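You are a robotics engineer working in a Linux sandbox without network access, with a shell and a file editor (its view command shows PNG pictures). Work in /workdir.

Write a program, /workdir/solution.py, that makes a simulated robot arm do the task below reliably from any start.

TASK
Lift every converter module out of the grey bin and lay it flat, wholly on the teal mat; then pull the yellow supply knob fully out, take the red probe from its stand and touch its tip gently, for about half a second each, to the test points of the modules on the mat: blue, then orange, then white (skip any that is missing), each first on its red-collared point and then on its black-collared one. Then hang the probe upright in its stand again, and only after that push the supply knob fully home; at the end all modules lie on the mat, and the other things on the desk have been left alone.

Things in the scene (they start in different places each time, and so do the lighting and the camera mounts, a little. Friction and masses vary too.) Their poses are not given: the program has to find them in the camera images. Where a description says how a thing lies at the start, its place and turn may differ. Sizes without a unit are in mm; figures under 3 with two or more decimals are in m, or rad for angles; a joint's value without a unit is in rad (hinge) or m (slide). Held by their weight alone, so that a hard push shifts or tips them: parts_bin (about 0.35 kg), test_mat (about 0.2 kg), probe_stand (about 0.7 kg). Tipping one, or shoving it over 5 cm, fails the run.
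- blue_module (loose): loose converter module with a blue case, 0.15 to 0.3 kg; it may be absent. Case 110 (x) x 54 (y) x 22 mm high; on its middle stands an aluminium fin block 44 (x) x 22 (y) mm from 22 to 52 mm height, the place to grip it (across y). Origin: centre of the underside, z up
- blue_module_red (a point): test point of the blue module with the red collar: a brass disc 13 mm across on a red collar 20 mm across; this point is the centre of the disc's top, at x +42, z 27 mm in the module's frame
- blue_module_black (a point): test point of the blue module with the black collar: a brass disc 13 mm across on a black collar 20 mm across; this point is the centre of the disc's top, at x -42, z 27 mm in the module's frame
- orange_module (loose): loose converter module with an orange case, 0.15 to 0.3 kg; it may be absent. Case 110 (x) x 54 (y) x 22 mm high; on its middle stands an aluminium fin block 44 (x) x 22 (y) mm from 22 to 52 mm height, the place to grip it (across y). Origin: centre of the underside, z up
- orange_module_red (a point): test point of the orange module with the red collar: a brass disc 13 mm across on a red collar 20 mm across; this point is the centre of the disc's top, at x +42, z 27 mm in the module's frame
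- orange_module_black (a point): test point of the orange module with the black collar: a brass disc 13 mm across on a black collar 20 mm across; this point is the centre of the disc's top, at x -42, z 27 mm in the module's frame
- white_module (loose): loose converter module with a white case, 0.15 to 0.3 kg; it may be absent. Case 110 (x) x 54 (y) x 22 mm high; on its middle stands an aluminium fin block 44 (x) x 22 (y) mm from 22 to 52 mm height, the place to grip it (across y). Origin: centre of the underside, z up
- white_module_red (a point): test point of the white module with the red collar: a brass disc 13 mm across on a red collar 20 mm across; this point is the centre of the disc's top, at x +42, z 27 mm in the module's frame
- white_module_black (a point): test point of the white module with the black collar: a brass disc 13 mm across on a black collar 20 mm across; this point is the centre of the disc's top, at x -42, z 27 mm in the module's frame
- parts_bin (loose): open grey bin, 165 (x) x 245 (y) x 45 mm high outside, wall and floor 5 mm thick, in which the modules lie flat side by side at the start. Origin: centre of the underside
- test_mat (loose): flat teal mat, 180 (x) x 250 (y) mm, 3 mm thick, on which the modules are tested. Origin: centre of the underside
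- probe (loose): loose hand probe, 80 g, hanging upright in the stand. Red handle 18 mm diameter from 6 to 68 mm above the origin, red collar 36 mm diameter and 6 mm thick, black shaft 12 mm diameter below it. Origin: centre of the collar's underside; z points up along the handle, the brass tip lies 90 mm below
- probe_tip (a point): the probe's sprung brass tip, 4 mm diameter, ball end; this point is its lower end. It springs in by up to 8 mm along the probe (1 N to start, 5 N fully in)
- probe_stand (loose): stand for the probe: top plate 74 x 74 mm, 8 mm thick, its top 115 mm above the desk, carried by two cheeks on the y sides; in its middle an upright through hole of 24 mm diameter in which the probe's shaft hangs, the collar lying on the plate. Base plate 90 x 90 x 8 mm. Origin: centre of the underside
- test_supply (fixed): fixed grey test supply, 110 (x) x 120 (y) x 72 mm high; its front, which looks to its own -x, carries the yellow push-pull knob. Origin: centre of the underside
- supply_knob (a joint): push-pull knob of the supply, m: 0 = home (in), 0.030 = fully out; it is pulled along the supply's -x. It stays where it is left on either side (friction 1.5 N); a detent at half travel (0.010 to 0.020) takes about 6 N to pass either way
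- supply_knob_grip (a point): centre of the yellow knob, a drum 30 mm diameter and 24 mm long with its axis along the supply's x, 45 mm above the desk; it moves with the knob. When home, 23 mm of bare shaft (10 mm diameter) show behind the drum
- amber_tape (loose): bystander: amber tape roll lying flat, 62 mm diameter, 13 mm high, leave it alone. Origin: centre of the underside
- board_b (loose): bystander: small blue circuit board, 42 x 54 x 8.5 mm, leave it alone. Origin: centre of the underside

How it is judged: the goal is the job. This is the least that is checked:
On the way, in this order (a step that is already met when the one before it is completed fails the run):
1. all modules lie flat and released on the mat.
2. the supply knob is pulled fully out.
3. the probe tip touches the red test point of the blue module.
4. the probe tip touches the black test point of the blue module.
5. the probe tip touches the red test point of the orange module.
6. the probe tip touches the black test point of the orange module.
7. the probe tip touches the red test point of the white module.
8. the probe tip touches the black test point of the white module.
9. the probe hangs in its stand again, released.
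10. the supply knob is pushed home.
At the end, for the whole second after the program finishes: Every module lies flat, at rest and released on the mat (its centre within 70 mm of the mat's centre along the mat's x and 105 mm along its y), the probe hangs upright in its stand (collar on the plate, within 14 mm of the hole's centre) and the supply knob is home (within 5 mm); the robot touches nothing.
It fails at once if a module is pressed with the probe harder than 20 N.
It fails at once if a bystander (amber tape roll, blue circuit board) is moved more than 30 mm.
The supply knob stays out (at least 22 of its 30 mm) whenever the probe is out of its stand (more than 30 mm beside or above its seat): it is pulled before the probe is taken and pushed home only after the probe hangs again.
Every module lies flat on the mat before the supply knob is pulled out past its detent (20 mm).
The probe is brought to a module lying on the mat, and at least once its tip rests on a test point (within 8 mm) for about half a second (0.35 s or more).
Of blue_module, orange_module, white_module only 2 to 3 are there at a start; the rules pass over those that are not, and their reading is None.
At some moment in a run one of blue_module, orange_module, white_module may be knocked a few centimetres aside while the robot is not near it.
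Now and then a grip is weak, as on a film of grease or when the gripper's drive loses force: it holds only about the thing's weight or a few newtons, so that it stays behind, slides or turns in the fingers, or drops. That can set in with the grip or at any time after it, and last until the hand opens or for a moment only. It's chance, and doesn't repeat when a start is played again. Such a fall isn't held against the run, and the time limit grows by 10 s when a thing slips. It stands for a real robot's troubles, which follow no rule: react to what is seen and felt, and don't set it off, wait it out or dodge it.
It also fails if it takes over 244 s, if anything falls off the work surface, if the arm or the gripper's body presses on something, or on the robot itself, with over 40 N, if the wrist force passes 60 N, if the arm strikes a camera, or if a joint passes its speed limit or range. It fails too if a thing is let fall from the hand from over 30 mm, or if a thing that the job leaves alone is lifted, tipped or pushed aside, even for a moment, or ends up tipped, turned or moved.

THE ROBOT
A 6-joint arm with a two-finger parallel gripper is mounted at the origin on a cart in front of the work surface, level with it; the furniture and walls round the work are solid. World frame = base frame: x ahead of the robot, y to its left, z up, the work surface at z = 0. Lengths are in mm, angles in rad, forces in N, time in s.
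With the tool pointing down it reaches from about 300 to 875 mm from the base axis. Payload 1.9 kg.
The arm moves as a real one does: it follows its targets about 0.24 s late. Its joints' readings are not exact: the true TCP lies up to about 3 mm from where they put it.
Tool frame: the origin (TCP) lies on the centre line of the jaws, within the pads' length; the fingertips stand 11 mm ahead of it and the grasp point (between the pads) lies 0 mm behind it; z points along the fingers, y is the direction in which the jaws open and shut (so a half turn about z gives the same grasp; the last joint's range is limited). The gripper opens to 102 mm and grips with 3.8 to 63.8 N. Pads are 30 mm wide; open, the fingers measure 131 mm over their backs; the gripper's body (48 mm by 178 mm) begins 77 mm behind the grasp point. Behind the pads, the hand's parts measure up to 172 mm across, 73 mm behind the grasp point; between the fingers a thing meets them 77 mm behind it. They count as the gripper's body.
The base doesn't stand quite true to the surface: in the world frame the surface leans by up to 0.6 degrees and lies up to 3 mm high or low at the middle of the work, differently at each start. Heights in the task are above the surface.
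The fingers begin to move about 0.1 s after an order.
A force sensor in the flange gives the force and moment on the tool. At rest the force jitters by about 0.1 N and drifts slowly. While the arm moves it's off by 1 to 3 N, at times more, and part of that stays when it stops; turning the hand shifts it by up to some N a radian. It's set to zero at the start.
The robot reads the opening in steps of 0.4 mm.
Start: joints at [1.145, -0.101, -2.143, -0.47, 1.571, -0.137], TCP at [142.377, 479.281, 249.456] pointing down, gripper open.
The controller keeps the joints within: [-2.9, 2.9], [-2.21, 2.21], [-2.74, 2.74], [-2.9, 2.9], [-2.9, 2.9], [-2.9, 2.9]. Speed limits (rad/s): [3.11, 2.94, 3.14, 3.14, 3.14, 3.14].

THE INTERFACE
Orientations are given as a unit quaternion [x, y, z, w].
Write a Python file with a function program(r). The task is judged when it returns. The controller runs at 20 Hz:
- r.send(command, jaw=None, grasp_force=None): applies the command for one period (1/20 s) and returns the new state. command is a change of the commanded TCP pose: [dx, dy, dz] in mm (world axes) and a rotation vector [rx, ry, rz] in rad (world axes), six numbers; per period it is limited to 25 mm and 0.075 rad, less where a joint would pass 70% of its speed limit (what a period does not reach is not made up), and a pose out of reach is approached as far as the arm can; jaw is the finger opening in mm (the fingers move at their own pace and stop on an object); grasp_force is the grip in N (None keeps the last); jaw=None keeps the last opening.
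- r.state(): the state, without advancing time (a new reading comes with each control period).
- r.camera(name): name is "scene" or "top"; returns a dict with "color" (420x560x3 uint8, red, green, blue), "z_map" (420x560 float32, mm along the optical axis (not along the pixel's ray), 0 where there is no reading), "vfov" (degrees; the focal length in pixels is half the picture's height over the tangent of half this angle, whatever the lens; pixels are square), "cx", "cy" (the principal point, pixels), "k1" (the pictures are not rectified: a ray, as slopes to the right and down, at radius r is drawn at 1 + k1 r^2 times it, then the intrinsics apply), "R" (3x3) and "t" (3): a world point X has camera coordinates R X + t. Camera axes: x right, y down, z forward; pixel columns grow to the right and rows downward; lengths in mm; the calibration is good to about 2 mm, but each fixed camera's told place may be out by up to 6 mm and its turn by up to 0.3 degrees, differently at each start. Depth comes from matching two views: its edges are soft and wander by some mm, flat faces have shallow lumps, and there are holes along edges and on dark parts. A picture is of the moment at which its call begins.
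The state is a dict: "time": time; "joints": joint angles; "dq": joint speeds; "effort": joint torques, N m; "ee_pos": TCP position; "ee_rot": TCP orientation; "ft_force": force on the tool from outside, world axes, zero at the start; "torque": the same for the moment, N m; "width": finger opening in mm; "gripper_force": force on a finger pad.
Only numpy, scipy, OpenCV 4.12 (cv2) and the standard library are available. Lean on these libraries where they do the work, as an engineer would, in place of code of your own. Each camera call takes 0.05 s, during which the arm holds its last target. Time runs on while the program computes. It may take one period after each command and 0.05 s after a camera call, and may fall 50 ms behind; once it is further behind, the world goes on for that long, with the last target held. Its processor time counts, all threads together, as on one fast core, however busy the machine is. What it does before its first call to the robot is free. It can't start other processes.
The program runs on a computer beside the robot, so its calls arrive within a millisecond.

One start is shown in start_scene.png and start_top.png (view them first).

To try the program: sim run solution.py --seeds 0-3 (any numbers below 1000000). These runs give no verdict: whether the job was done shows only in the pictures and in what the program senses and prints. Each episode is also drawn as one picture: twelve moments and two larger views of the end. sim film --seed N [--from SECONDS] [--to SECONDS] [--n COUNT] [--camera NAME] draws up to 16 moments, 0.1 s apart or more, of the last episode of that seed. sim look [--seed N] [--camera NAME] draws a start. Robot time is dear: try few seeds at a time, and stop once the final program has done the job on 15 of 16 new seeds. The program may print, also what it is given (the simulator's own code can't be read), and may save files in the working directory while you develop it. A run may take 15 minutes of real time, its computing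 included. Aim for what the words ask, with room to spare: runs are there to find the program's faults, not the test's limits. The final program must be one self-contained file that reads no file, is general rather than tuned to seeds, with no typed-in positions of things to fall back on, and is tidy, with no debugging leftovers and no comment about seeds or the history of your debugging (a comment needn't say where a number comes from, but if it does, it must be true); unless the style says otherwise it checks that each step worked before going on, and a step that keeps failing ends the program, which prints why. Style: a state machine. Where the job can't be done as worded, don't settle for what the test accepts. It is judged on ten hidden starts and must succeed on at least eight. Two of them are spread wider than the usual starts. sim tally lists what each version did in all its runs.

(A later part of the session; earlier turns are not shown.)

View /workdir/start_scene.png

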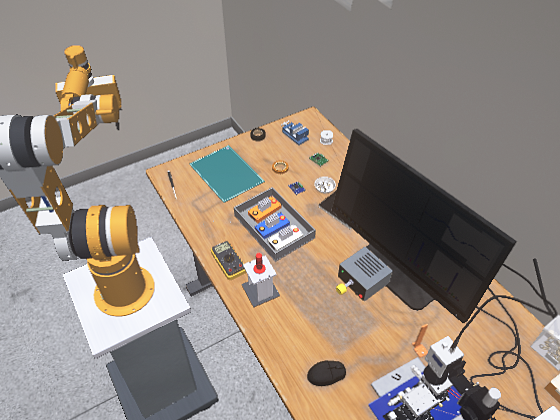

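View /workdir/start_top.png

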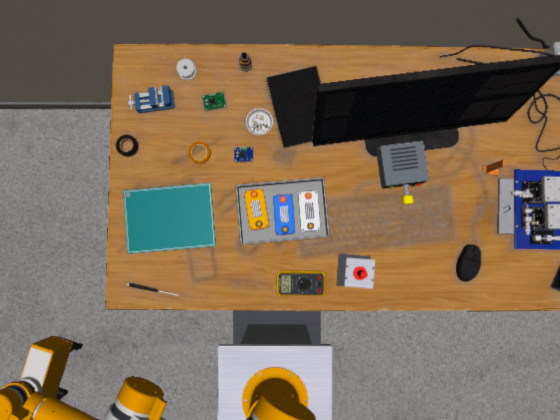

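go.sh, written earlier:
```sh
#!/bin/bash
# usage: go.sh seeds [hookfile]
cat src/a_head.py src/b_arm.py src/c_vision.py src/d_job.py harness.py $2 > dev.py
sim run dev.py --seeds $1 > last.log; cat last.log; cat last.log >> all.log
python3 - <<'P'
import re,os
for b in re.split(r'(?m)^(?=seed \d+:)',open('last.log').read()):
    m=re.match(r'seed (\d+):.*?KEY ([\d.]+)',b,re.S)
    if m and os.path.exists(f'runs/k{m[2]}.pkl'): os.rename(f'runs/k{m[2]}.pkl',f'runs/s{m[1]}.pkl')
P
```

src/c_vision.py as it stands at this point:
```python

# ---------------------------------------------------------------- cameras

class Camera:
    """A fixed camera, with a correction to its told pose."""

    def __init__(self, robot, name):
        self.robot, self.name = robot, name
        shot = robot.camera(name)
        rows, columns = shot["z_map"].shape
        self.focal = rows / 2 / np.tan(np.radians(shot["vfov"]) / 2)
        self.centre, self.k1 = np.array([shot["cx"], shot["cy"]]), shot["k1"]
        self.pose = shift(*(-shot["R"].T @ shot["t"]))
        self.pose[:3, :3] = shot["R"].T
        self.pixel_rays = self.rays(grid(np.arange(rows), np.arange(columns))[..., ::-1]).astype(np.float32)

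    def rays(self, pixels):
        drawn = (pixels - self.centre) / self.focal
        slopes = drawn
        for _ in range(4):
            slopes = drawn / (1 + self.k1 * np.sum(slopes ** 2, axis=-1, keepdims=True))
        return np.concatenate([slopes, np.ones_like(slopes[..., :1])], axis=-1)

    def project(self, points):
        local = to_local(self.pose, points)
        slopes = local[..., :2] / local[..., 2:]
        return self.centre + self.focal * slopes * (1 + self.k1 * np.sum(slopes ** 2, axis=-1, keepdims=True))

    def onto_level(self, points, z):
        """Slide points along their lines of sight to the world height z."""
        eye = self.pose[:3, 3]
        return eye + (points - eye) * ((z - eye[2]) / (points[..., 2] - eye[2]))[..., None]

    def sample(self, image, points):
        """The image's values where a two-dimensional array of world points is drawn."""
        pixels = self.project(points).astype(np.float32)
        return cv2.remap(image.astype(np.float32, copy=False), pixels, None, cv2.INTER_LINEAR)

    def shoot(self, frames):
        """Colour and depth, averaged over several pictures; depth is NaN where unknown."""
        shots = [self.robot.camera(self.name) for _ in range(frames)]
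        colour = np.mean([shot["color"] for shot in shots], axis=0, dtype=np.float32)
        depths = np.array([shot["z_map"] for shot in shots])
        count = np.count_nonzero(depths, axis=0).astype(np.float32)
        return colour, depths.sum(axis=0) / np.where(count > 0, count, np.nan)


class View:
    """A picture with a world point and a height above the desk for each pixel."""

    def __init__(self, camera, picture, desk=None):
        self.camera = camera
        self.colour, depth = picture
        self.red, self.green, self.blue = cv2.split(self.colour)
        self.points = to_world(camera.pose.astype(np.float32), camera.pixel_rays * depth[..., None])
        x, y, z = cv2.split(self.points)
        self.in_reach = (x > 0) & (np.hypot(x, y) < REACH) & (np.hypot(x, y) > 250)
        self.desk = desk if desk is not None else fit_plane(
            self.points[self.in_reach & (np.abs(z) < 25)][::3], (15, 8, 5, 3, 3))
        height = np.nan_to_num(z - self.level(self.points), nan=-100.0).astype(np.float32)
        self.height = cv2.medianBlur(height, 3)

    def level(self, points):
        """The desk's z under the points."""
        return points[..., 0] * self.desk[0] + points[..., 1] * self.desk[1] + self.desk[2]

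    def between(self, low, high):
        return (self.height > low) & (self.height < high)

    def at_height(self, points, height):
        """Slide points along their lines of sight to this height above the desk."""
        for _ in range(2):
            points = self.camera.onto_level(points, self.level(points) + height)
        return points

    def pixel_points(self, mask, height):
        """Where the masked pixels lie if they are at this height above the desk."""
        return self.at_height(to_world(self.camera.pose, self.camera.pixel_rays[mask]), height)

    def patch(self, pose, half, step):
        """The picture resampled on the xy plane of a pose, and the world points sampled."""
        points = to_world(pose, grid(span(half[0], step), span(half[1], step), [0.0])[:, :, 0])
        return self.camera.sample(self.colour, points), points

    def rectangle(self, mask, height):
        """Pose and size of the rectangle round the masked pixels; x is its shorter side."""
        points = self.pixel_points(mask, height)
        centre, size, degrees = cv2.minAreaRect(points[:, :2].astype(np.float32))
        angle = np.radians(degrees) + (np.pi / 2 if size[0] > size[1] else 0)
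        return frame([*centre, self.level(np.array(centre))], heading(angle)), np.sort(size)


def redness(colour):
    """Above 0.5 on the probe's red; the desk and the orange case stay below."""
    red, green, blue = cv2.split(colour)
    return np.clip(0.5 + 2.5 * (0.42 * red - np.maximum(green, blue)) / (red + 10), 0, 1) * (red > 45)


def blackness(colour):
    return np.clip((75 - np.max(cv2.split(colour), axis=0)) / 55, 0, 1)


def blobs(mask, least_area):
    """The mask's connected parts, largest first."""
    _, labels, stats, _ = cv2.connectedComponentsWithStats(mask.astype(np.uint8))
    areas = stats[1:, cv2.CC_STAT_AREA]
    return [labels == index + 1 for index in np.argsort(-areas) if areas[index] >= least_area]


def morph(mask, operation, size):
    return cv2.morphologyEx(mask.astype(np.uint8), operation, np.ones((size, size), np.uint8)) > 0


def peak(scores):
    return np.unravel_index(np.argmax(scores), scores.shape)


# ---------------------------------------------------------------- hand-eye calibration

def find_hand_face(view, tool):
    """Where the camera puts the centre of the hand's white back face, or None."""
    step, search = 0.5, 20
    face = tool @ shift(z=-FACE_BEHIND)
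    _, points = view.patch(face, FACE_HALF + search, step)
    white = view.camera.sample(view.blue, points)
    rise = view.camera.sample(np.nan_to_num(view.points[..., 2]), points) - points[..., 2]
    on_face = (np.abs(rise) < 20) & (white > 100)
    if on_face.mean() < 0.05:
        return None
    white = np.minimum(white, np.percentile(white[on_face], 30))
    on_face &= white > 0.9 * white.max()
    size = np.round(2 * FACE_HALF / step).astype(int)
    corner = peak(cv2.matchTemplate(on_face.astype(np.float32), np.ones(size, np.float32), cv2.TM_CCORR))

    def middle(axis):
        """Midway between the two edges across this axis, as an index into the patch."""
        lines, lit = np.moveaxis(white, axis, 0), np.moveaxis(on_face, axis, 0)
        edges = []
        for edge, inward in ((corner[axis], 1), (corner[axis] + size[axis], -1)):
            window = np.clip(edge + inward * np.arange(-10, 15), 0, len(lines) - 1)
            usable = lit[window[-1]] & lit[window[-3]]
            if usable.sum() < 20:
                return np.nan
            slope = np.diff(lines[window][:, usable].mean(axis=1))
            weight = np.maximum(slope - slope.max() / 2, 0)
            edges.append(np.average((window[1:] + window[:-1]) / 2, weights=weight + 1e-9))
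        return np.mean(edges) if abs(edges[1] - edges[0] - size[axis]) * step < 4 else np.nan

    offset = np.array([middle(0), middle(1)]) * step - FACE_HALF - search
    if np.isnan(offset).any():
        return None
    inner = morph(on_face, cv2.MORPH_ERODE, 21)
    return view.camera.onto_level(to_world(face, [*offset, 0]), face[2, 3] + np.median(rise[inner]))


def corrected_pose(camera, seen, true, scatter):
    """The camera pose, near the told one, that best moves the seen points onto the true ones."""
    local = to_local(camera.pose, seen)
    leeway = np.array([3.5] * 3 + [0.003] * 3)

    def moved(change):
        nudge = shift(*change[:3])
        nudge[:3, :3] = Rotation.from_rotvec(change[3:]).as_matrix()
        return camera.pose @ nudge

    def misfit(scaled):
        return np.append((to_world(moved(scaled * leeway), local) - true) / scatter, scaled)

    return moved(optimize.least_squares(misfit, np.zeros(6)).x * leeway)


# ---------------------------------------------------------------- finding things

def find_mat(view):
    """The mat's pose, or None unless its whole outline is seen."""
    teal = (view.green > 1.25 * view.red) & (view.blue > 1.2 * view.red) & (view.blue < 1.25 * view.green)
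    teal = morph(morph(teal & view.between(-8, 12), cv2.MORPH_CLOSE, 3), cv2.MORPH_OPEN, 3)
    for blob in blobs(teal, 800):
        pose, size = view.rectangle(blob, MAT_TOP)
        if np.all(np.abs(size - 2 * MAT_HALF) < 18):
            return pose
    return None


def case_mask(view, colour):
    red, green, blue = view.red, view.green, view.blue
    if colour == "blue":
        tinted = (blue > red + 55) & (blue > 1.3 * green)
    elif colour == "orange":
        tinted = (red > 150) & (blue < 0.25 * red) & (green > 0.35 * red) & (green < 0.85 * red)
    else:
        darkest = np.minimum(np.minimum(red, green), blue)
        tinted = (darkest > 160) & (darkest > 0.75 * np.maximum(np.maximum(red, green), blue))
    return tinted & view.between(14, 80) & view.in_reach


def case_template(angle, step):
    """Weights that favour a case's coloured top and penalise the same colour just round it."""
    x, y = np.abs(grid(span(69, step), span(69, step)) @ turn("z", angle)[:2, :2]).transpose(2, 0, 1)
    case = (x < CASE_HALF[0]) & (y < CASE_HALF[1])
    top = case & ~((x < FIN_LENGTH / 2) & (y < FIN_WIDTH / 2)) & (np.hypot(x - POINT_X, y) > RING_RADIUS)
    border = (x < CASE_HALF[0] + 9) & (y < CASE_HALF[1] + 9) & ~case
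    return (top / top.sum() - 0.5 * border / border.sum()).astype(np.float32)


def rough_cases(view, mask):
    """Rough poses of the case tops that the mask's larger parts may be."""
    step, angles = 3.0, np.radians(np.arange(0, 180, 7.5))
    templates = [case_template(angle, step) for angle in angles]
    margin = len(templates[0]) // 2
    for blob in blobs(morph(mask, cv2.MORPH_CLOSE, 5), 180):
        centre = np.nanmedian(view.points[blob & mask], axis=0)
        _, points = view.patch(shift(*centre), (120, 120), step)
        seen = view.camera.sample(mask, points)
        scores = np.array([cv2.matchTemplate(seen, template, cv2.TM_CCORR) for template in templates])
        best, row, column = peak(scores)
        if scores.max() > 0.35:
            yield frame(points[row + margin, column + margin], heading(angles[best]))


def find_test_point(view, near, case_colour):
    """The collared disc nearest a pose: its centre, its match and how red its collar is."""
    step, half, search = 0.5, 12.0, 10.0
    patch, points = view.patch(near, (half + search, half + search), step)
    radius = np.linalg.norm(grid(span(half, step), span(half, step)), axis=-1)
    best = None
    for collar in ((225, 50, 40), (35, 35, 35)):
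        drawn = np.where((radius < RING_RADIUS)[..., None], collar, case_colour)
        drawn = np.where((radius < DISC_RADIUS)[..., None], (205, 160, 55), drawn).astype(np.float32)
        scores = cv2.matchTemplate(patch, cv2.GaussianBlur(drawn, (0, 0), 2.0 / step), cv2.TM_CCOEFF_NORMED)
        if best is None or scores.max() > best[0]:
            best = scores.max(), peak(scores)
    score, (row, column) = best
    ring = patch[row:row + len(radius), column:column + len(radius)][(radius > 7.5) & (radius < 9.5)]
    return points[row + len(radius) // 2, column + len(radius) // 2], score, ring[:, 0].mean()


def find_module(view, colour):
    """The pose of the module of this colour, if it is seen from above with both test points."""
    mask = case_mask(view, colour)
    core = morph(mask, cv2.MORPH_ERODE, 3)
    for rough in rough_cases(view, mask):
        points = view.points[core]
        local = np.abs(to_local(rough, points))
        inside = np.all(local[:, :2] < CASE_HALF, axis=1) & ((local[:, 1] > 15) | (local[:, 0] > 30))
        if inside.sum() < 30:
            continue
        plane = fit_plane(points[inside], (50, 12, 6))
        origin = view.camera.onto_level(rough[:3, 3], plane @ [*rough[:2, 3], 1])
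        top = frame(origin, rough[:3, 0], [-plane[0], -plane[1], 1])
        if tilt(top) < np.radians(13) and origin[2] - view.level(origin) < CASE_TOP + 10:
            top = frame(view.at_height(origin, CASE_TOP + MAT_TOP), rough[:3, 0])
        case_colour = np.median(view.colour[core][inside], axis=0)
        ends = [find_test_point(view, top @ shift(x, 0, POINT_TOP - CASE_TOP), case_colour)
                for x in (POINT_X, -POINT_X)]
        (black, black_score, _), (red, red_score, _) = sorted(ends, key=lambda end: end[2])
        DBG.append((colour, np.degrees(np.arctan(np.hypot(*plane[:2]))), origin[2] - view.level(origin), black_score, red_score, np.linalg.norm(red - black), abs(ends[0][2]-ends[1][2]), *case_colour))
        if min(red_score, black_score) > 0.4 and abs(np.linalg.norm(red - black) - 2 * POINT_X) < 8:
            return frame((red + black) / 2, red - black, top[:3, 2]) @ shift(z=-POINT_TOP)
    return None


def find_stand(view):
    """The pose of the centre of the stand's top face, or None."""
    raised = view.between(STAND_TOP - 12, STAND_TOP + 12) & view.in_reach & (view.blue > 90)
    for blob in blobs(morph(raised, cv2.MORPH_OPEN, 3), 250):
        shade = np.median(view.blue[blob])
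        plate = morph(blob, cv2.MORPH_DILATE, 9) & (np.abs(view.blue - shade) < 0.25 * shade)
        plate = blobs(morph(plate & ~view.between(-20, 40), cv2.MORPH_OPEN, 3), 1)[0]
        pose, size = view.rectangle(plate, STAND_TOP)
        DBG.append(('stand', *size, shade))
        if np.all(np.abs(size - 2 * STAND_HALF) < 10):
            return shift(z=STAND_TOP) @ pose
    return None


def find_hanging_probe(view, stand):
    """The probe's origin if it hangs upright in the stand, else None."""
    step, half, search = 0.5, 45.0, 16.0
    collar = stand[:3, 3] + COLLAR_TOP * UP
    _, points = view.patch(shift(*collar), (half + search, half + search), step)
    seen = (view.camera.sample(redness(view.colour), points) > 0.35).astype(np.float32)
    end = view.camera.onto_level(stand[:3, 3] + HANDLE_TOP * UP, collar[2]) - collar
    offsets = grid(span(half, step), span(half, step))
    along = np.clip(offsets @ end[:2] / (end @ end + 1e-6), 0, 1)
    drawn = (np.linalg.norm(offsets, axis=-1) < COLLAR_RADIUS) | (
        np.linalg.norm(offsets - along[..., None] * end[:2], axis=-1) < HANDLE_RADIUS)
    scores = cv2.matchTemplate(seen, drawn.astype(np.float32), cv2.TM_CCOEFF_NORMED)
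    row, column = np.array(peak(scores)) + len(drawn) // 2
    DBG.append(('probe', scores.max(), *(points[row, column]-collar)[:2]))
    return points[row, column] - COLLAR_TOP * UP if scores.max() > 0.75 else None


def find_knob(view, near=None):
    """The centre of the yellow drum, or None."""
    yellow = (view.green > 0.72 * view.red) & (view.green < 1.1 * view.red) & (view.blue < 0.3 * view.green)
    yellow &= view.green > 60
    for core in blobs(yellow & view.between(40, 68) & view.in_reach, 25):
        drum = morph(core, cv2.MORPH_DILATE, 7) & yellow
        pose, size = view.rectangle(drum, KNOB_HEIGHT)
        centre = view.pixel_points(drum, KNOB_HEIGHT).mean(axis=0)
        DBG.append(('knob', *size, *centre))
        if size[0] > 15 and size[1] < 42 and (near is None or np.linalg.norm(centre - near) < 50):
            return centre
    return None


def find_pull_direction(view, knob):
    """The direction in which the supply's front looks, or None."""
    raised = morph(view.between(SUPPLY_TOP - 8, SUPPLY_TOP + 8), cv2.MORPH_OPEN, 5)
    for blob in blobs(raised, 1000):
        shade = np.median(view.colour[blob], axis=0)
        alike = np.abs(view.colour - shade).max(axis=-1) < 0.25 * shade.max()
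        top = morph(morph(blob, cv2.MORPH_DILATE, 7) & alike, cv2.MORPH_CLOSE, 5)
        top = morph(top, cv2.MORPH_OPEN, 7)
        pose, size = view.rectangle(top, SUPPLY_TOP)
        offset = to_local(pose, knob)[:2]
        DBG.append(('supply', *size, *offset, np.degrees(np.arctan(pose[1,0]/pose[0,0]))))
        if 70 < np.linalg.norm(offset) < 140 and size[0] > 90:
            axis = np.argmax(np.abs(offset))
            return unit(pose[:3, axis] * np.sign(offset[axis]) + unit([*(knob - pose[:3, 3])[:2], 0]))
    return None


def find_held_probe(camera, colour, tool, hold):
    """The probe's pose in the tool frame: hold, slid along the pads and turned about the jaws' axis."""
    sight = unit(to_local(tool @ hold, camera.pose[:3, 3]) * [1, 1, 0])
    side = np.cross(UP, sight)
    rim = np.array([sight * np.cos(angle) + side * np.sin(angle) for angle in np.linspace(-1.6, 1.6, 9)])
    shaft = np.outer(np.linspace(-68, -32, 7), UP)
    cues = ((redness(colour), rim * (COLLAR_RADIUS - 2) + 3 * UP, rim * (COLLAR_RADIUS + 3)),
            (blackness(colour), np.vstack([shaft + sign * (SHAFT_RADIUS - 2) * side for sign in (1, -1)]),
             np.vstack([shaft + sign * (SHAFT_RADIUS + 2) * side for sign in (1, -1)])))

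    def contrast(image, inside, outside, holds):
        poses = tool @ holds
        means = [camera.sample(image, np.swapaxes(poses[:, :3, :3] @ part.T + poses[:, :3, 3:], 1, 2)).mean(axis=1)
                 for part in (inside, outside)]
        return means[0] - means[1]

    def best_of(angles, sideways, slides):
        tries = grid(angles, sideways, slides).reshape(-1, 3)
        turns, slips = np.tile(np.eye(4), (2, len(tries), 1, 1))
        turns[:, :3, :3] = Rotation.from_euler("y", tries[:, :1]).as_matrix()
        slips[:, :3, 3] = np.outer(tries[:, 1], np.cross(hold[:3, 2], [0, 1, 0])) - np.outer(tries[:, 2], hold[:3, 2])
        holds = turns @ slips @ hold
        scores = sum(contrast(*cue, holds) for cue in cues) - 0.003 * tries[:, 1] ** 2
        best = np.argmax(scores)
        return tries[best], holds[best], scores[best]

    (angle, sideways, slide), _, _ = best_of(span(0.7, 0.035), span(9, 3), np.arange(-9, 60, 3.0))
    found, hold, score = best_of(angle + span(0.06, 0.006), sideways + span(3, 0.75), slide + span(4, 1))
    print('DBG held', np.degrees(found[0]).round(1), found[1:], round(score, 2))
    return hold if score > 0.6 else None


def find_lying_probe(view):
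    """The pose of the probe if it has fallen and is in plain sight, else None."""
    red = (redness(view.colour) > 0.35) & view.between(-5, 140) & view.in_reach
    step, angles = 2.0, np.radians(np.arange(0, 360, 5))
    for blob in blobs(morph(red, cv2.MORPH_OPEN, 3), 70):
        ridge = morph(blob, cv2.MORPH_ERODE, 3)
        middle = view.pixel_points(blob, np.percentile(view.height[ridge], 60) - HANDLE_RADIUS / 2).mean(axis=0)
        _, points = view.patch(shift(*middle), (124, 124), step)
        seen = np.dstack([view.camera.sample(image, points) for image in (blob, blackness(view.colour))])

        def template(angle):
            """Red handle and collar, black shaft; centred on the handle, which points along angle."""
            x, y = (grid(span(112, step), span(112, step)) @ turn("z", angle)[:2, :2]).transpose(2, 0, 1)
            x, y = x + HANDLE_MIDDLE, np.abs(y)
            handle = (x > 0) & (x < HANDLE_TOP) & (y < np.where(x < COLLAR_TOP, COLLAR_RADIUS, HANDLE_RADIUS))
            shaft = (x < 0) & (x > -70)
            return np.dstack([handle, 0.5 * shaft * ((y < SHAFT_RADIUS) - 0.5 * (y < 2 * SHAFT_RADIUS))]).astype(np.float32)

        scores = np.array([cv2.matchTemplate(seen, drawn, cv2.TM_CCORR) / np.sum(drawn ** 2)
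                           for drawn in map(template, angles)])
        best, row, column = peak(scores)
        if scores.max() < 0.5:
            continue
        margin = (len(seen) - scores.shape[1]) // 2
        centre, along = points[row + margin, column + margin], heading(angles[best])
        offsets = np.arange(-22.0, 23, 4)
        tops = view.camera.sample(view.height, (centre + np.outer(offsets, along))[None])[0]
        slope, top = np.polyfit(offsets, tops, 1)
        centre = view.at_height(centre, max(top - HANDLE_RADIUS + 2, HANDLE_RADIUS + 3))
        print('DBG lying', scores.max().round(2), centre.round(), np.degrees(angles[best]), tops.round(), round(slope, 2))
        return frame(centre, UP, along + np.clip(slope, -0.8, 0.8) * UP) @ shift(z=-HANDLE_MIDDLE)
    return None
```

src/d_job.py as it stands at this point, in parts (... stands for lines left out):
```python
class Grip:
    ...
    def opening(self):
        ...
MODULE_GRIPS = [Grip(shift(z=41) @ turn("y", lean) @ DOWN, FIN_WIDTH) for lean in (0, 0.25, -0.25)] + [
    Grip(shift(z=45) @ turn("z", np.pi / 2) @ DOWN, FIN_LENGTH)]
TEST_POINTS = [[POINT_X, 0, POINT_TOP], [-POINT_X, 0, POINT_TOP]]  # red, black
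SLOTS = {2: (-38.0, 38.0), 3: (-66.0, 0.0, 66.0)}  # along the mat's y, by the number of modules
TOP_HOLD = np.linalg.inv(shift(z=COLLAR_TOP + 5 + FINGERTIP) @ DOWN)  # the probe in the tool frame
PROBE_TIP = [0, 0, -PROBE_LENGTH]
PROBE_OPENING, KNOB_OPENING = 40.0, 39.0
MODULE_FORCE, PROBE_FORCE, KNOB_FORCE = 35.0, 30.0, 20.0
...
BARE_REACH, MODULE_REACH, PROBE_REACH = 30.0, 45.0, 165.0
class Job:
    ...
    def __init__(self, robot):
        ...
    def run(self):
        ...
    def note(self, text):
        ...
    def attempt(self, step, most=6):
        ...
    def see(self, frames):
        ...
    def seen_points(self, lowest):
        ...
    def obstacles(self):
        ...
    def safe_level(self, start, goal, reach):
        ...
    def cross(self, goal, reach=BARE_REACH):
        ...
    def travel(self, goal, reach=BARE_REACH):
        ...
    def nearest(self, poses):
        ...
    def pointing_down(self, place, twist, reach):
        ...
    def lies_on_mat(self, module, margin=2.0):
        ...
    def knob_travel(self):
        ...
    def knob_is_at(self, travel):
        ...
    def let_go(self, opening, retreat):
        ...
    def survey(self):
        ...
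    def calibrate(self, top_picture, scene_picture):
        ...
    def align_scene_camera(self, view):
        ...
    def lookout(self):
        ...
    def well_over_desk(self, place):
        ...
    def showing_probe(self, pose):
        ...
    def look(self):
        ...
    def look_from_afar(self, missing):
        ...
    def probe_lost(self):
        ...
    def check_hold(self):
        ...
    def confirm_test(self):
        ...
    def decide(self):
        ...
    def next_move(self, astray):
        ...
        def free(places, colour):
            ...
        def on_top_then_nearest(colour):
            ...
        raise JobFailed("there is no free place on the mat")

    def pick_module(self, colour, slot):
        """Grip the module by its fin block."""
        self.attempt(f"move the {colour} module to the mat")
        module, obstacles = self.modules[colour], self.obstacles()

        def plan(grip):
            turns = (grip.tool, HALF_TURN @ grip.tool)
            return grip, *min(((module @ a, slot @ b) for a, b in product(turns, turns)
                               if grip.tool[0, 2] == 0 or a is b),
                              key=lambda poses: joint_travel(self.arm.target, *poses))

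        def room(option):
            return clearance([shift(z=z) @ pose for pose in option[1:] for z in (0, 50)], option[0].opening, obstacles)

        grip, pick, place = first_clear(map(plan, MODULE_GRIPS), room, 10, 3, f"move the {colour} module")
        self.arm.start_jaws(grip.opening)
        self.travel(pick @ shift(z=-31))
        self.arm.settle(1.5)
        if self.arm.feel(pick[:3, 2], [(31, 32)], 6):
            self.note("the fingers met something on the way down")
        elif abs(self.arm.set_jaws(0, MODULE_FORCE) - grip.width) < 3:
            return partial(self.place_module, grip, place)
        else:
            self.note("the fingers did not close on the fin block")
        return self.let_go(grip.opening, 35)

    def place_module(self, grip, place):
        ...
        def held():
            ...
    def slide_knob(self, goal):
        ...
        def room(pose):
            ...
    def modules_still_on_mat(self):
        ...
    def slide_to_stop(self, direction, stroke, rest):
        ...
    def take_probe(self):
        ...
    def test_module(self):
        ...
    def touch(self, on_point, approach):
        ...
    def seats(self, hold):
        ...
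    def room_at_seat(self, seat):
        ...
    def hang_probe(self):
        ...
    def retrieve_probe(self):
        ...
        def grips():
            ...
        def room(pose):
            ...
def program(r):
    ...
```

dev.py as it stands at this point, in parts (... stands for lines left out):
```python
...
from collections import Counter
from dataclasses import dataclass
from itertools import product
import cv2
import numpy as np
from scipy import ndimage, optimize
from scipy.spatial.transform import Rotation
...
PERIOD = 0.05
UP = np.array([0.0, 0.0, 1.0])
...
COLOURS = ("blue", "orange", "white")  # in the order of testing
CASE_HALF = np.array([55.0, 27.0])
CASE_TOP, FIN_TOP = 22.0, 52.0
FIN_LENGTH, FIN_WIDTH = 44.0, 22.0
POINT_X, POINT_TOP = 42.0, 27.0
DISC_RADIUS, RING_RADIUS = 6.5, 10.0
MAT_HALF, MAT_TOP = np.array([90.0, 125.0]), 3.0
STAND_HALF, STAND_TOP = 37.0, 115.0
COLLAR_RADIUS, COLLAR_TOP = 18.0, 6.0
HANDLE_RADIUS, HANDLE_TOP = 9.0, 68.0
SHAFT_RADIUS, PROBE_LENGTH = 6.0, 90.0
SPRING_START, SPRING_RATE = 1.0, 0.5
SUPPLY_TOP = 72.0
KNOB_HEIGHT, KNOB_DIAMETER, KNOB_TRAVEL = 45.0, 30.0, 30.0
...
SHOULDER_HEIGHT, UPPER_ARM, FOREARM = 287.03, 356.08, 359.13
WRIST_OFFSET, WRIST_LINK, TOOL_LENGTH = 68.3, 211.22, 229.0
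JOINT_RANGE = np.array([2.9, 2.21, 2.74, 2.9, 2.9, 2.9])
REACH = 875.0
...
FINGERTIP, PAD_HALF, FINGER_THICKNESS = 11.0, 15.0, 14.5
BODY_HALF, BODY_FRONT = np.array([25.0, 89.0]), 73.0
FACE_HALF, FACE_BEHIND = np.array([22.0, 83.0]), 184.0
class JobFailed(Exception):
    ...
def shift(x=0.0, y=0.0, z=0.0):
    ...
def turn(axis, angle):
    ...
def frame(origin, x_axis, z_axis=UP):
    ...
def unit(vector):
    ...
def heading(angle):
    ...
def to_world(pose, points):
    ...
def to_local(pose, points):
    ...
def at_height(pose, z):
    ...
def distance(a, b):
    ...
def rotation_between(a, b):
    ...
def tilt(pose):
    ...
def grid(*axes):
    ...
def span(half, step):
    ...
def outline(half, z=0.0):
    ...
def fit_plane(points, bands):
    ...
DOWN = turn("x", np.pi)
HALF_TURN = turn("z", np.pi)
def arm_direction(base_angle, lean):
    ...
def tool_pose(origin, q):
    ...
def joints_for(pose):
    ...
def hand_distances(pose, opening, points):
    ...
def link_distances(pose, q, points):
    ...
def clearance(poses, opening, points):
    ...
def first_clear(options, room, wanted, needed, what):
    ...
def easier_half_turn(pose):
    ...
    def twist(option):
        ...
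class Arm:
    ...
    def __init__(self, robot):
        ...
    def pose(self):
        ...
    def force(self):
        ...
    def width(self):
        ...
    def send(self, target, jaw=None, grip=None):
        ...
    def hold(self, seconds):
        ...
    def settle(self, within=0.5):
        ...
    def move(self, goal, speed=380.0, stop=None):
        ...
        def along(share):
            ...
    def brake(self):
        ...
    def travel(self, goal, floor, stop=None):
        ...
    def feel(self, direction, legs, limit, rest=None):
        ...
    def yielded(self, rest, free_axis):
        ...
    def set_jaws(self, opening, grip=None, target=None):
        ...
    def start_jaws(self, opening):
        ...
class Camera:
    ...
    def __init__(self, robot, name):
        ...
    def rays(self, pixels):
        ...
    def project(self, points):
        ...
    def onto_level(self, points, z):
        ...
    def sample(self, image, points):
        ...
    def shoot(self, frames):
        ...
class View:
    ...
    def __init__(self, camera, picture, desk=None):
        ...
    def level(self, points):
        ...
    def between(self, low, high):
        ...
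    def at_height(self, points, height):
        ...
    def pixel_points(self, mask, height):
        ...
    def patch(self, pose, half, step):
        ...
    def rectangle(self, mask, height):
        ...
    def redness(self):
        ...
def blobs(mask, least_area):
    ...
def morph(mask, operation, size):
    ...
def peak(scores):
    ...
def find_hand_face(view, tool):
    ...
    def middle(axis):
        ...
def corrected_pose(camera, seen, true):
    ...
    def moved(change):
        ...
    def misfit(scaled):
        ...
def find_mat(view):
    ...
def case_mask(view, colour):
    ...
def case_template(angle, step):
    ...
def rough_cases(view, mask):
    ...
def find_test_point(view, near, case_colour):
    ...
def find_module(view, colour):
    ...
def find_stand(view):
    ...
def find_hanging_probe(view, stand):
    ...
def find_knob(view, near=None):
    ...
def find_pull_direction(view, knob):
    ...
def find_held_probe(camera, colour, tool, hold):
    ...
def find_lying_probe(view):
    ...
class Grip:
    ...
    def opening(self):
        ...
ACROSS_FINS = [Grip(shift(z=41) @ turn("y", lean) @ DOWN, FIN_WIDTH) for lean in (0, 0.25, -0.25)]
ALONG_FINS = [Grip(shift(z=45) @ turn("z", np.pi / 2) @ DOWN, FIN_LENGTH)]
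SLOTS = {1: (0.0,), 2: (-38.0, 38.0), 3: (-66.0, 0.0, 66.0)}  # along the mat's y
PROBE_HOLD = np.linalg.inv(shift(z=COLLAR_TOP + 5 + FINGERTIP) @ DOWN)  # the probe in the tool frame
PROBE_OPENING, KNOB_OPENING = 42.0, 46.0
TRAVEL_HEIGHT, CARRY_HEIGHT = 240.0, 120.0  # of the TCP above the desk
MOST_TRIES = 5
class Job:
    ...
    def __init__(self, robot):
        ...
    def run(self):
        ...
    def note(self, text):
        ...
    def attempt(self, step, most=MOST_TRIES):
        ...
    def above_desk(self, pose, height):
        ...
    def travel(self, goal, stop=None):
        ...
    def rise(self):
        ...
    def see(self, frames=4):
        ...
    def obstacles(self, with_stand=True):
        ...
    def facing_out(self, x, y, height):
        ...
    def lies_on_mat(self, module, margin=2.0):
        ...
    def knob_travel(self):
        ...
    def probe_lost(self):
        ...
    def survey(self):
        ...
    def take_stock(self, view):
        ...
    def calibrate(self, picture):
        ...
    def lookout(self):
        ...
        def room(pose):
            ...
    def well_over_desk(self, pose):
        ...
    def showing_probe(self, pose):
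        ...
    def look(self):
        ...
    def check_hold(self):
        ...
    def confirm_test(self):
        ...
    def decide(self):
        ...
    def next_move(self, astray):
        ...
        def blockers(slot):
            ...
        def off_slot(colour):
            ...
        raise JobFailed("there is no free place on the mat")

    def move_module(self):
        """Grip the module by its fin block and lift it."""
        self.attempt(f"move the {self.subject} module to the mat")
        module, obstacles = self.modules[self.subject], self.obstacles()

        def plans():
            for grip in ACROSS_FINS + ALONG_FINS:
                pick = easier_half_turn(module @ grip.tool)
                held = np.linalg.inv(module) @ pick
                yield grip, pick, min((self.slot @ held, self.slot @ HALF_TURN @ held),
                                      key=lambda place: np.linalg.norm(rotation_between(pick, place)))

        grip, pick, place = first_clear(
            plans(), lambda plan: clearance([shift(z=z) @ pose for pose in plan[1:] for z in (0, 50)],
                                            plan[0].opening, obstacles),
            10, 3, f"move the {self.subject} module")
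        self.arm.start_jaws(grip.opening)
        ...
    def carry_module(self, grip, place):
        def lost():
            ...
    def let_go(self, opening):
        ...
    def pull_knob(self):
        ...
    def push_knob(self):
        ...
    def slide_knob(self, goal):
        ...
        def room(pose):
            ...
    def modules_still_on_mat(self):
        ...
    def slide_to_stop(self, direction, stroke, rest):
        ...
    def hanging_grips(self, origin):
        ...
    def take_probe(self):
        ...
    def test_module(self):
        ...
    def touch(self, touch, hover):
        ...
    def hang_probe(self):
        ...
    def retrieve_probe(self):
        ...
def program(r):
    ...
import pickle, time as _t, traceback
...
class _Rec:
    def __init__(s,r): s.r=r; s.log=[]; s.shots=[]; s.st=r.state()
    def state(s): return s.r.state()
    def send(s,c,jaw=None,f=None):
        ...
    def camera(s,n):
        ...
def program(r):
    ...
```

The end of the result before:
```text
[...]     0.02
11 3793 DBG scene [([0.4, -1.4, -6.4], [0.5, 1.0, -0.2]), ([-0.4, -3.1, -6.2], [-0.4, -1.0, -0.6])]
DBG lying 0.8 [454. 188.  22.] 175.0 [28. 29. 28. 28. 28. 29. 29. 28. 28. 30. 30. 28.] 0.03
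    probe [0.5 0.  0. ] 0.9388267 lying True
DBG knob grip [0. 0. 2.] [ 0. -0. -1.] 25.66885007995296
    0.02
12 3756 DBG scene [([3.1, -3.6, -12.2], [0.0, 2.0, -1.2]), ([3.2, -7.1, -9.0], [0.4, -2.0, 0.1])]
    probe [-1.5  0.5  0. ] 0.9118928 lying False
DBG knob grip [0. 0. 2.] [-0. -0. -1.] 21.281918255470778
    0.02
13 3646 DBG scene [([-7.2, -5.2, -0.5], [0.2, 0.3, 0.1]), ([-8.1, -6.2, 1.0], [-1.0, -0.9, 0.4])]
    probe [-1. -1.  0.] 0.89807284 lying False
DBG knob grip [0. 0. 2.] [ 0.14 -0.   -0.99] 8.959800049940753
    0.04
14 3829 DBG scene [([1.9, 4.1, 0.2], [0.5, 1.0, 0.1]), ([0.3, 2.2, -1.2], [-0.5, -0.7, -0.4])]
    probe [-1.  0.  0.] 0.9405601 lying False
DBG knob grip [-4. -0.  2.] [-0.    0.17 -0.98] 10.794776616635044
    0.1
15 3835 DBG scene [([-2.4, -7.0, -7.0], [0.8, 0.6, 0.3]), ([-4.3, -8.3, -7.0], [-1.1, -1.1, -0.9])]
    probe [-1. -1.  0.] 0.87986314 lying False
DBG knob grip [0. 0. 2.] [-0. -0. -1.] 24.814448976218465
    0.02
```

```bash
cd /workdir; cat > ed.py <<'E'
class F:
    def __init__(s,n): s.p=f'src/{n}.py'; s.t=open(s.p).read()
    def sub(s,a,b):
        assert s.t.count(a)==1,(s.t.count(a),a); s.t=s.t.replace(a,b); open(s.p,'w').write(s.t)
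    def between(s,a,b,new):
        i=s.t.index(a); j=s.t.index(b,i) if b else len(s.t); s.t=s.t[:i]+new+s.t[j:]; open(s.p,'w').write(s.t)
H,A,V,J=F('a_head'),F('b_arm'),F('c_vision'),F('d_job')
E
python3 - <<'E'
from ed import *
V.sub("red = (redness(view.colour) > 0.35)","red = (redness(view.colour) > 0.63)")
J.between("        def plan(grip):","        def room(option)",'''        def plans():
            for grip in MODULE_GRIPS:
                turns = (grip.tool, HALF_TURN @ grip.tool)
                yield from sorted(((grip, module @ a, slot @ b) for a, b in product(turns, turns)),
                                  key=lambda option: joint_travel(self.arm.target, *option[1:]))

''')
J.sub("map(plan, MODULE_GRIPS)","plans()")
E
./go.sh 0,2
```

```text
seed 0: ran (129.59 s, 2.29 s of it while the program computed)
  peaks (forces smoothed over 0.04 s; joint_speed as a share of its limit): {'wrist_N': 16.79, 'joint_speed': 0.49}
  printed:
    KEY 1375.098
       0.1 s  survey the desk
       0.1 s  calibrate the cameras
    DBG cal [[5.7, -1.0, -3.1], [3.8, -1.1, -1.8], [1.9, -1.4, -2.6]] [[0.5, 0.4, -0.8], [-0.1, -0.1, 0.7], [-0.3, -0.4, -0.2]]
    DBG scene [([-1.2, -0.1, -2.2], [1.1, 0.4, 0.6]), ([-3.7, -0.9, -3.6], [-1.3, -0.4, -0.9])]
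    DBG look {'blue': [89.6, 290.8, 4.7], 'orange': [121.6, 354.8, 5.1], 'white': [87.7, 212.6, 4.2]} knob -0.0 [ 0.  -0.5  0. ]
      11.5 s  move the white module to the mat
    DBG place True -2.0 [ 2.3 -3.8 10. ] 21.835
    DBG look {'blue': [89.7, 290.8, 4.7], 'orange': [121.4, 354.8, 5.1], 'white': [0.8, -66.3, 2.6]} knob -0.0 [ 0. -1.  0.]
      22.7 s  move the blue module to the mat
    DBG place True -1.7 [ 1.8 -4.5  9.8] 21.835
    DBG look {'blue': [0.2, -0.4, 3.0], 'orange': [121.4, 354.7, 5.1], 'white': [0.6, -66.0, 2.6]} knob -0.0 [ 0.  -0.5  0. ]
      33.3 s  move the orange module to the mat
    DBG place True -1.4 [ 1.8 -4.6 12.4] 21.835
    DBG look {'blue': [-62.4, 13.1, 3.0], 'orange': [1.4, 66.0, 3.4], 'white': [0.7, -66.1, 2.6]} knob -0.0 [-0.5 -0.5  0. ]
      44.1 s  move the blue module to the mat
    DBG place True 0.4 [ 1.3 -3.2 13.8] 21.835
    DBG look {'blue': [1.1, -0.2, 3.0], 'orange': [1.5, 66.6, 3.4], 'white': [0.5, -65.9, 2.6]} knob -0.0 [ 0.  -0.5  0. ]
      53.7 s  pull the knob out
    DBG knob grip [-8.  0.  2.] [ 0.41  0.31 -0.86] 5.795091934401267
    DBG knob width 29.775 [ 1.  10.3  3.6]
    DBG slide 28.6 30.0 [13.6 -1.  -9.8]
    DBG look {'blue': [1.2, -0.2, 3.0], 'orange': [1.4, 66.8, 3.4], 'white': [0.6, -65.9, 2.6]} knob 28.9 [ 0.  -0.5  0. ]
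      64.3 s  take the probe
    DBG held -0.7 [ 0.75 -2.  ] 0.93
    DBG stray [-0.6 -0.   2. ]
    DBG look {'blue': [1.1, -0.5, 3.0], 'orange': [1.3, 66.3, 3.4], 'white': [0.7, -66.2, 2.6]} knob 28.9 None
      71.2 s  test the blue module
    DBG touch True 2.7 -3.9 -0.5
    DBG touch True 3.4 -3.4 1.4
    DBG held -0.3 [ 3. -6.] 1.03
    DBG stray [ 2.4 -0.   6. ]
    DBG look {'blue': [1.4, -0.3, 3.0], 'orange': [1.3, 66.4, 3.4], 'white': [0.7, -66.2, 2.6]} knob 28.9 None
      83.9 s  test the orange module
    DBG touch True 3.27 -3.3 1.2
    DBG touch True 2.81 -3.9 -0.3
    DBG held -0.3 [ 3. -6.] 1.04
    DBG stray [ 2.4 -0.   6. ]
    DBG look {'blue': [1.3, -0.3, 3.0], 'orange': [1.3, 66.5, 3.4], 'white': [0.5, -65.9, 2.6]} knob 28.9 None
      95.6 s  test the white module
    DBG touch True 1.93 -2.3 -0.5
    DBG touch True 2.35 -2.4 0.3
    DBG held 0.0 [ 0.75 -3.  ] 0.98
    DBG stray [0.8 0.  3. ]
    DBG look {'blue': [1.2, -0.3, 3.0], 'orange': [1.2, 66.4, 3.4], 'white': [0.5, -66.0, 2.6]} knob 28.9 None
     107.5 s  hang the probe in its stand
    DBG held -1.0 [1.5 1. ] 0.92
    DBG stray [-0.5 -0.  -1. ]
    DBG hang 0.3 [ 3.2 -3.4  8.8]
    DBG look {'blue': [1.1, -0.3, 3.0], 'orange': [1.4, 66.6, 3.4], 'white': [0.7, -66.0, 2.6]} knob 28.9 [ 0. -1.  0.]
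     116.6 s  push the knob home
    DBG knob grip [-8.  0.  2.] [ 0.41  0.31 -0.86] 5.77760165398189
    DBG knob width 29.775 [ 1.6 10.5  4.4]
    DBG slide 30.4 28.9 [-12.7   5.7  -0.6]
    DBG look {'blue': [1.0, -0.2, 3.0], 'orange': [1.4, 66.8, 3.4], 'white': [0.6, -66.3, 2.6]} knob -1.1 [ 0.5 -1.   0. ]
     127.9 s  done
seed 2: ran (144.95 s, 0.9 s of it while the program computed)
  peaks (forces smoothed over 0.04 s; joint_speed as a share of its limit): {'wrist_N': 20.82, 'joint_speed': 0.46}
  printed:
    KEY 1397.564
       0.1 s  survey the desk
       0.1 s  calibrate the cameras
    DBG cal [[6.0, -0.2, -1.0], [4.8, -0.6, -1.3], [3.1, -0.5, -2.0]] [[0.4, 0.4, -0.0], [0.0, -0.0, -0.1], [-0.3, -0.4, -0.1]]
    DBG scene [([-2.7, 2.5, 2.0], [0.4, -0.3, 0.6]), ([-3.6, 3.0, 0.4], [-0.7, 0.4, -0.6])]
    DBG look {'blue': [19.7, -286.5, 5.7], 'orange': [43.3, -216.3, 4.9], 'white': [-4.0, -357.9, 6.4]} knob -0.0 [-0.5 -1.   0. ]
      10.7 s  move the orange module to the mat
    DBG place True -1.9 [-3.9 -0.5 10.2] 21.835
    DBG look {'blue': [19.8, -286.6, 5.7], 'orange': [-1.2, 65.8, 2.4], 'white': [-4.2, -358.1, 6.4]} knob -0.0 [-0.5 -1.   0. ]
      22.7 s  move the blue module to the mat
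    DBG place True -1.2 [-3.9 -1.5  7.3] 21.835
    DBG look {'blue': [-1.5, -0.4, 3.0], 'orange': [-1.1, 65.7, 2.4], 'white': [-4.1, -358.0, 6.4]} knob -0.0 [-0.5 -1.   0. ]
      33.5 s  move the white module to the mat
    DBG place True -0.6 [-4.6 -1.3  7.9] 21.835
    DBG look {'blue': [-1.3, -0.3, 3.0], 'orange': [-1.4, 65.7, 2.4], 'white': [-1.1, -66.4, 3.6]} knob -0.0 [-0.5 -1.   0. ]
      44.0 s  pull the knob out
    DBG knob grip [0. 0. 2.] [-0. -0. -1.] 27.50824841831179
    DBG knob width 29.775 [-0.6 -1.7  0.3]
    DBG slide 29.0 30.0 [13.5 -6.3 -6.4]
    DBG look {'blue': [-1.3, -0.2, 3.0], 'orange': [-1.2, 65.6, 2.4], 'white': [30.6, -94.8, 3.8]} knob 29.4 [-0.5 -1.   0. ]
      53.2 s  push the knob home
    DBG knob grip [0. 0. 2.] [-0. -0. -1.] 27.509716589596298
    DBG knob width 29.775 [ 1.  -2.9  0.2]
    DBG slide 29.9 29.4 [-14.7   0.5  12. ]
    DBG look {'blue': [-1.2, -0.2, 3.0], 'orange': [-1.2, 65.7, 2.4], 'white': [30.5, -94.6, 3.8]} knob -0.7 [-0.5 -1.   0. ]
      61.3 s  move the white module to the mat
    DBG place True 1.0 [-4.6 -0.7 12. ] 21.835
    DBG look {'blue': [-1.6, -0.3, 3.0], 'orange': [-1.3, 65.7, 2.4], 'white': [-1.4, -66.4, 3.6]} knob -0.7 [-0.5 -1.   0. ]
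      70.9 s  pull the knob out
    DBG knob grip [0. 0. 2.] [-0. -0. -1.] 26.854259589306004
    DBG knob width 29.775 [-0.4 -2.6  1.5]
    DBG slide 30.3 30.7 [16.1 -7.7 -9.3]
    DBG look {'blue': [-1.6, -0.2, 3.0], 'orange': [-1.3, 65.9, 2.4], 'white': [-1.3, -66.5, 3.6]} knob 29.4 [-0.5 -1.   0. ]
      80.3 s  take the probe
    DBG held 0.0 [ 0. -2.] 1.44
    DBG stray [0. 0. 2.]
    DBG look {'blue': [-1.6, -0.4, 3.0], 'orange': [-1.3, 65.6, 2.4], 'white': [-1.4, -66.6, 3.6]} knob 29.4 None
      87.1 s  test the blue module
    DBG touch True 1.97 -1.9 0.1
    DBG touch True 2.42 -3.8 -1.0
    DBG held 0.3 [ 1.5 -3. ] 1.6
    DBG stray [2. 0. 3.]
    DBG look {'blue': [-1.6, -0.3, 3.0], 'orange': [-1.5, 65.6, 2.4], 'white': [-1.4, -66.4, 3.6]} knob 29.4 None
      99.8 s  test the orange module
    DBG touch True 2.55 -2.8 0.3
    DBG touch True 3.15 -4.4 -0.0
    DBG held -1.0 [ 0.75 -1.  ] 1.73
    DBG stray [-1.2  0.   1. ]
    DBG look {'blue': [-1.5, -0.4, 3.0], 'orange': [-1.3, 65.9, 2.4], 'white': [-1.5, -66.4, 3.6]} knob 29.4 None
     112.0 s  test the white module
    DBG touch True 2.72 -3.8 -0.3
    DBG touch True 2.21 -2.8 -0.4
    DBG held 1.0 [ 0.75 -2.  ] 1.61
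    DBG stray [2.6 0.  2. ]
    DBG look {'blue': [-1.4, -0.2, 3.0], 'orange': [-1.4, 65.8, 2.4], 'white': [-1.5, -66.4, 3.6]} knob 29.4 None
     123.9 s  hang the probe in its stand
    DBG held 1.0 [ 3. -1.] 1.26
    DBG stray [4.9 0.  1.1]
     127.2 s  the probe has moved in the fingers
    DBG hang 1.2 [-2.9  4.  11.3]
    DBG look {'blue': [-1.4, -0.4, 3.0], 'orange': [-1.3, 65.6, 2.4], 'white': [-1.6, -66.5, 3.6]} knob 29.4 [ 2.5 -1.5  0. ]
     133.9 s  push the knob home
    DBG knob grip [0. 0. 2.] [-0. -0. -1.] 27.5097165895963
    DBG knob width 29.775 [-0.5 -3.2  0.4]
    DBG slide 29.9 29.4 [-12.7   0.1  12.4]
    DBG look {'blue': [-1.2, -0.4, 3.0], 'orange': [-1.3, 65.7, 2.4], 'white': [-1.5, -66.4, 3.6]} knob -0.7 [ 2. -1.  0.]
     143.3 s  done
seed 0 drawn, picture: /workdir/pics/film_23_0.png
seed 2 drawn, picture: /workdir/pics/film_23_2.png
2 run
```

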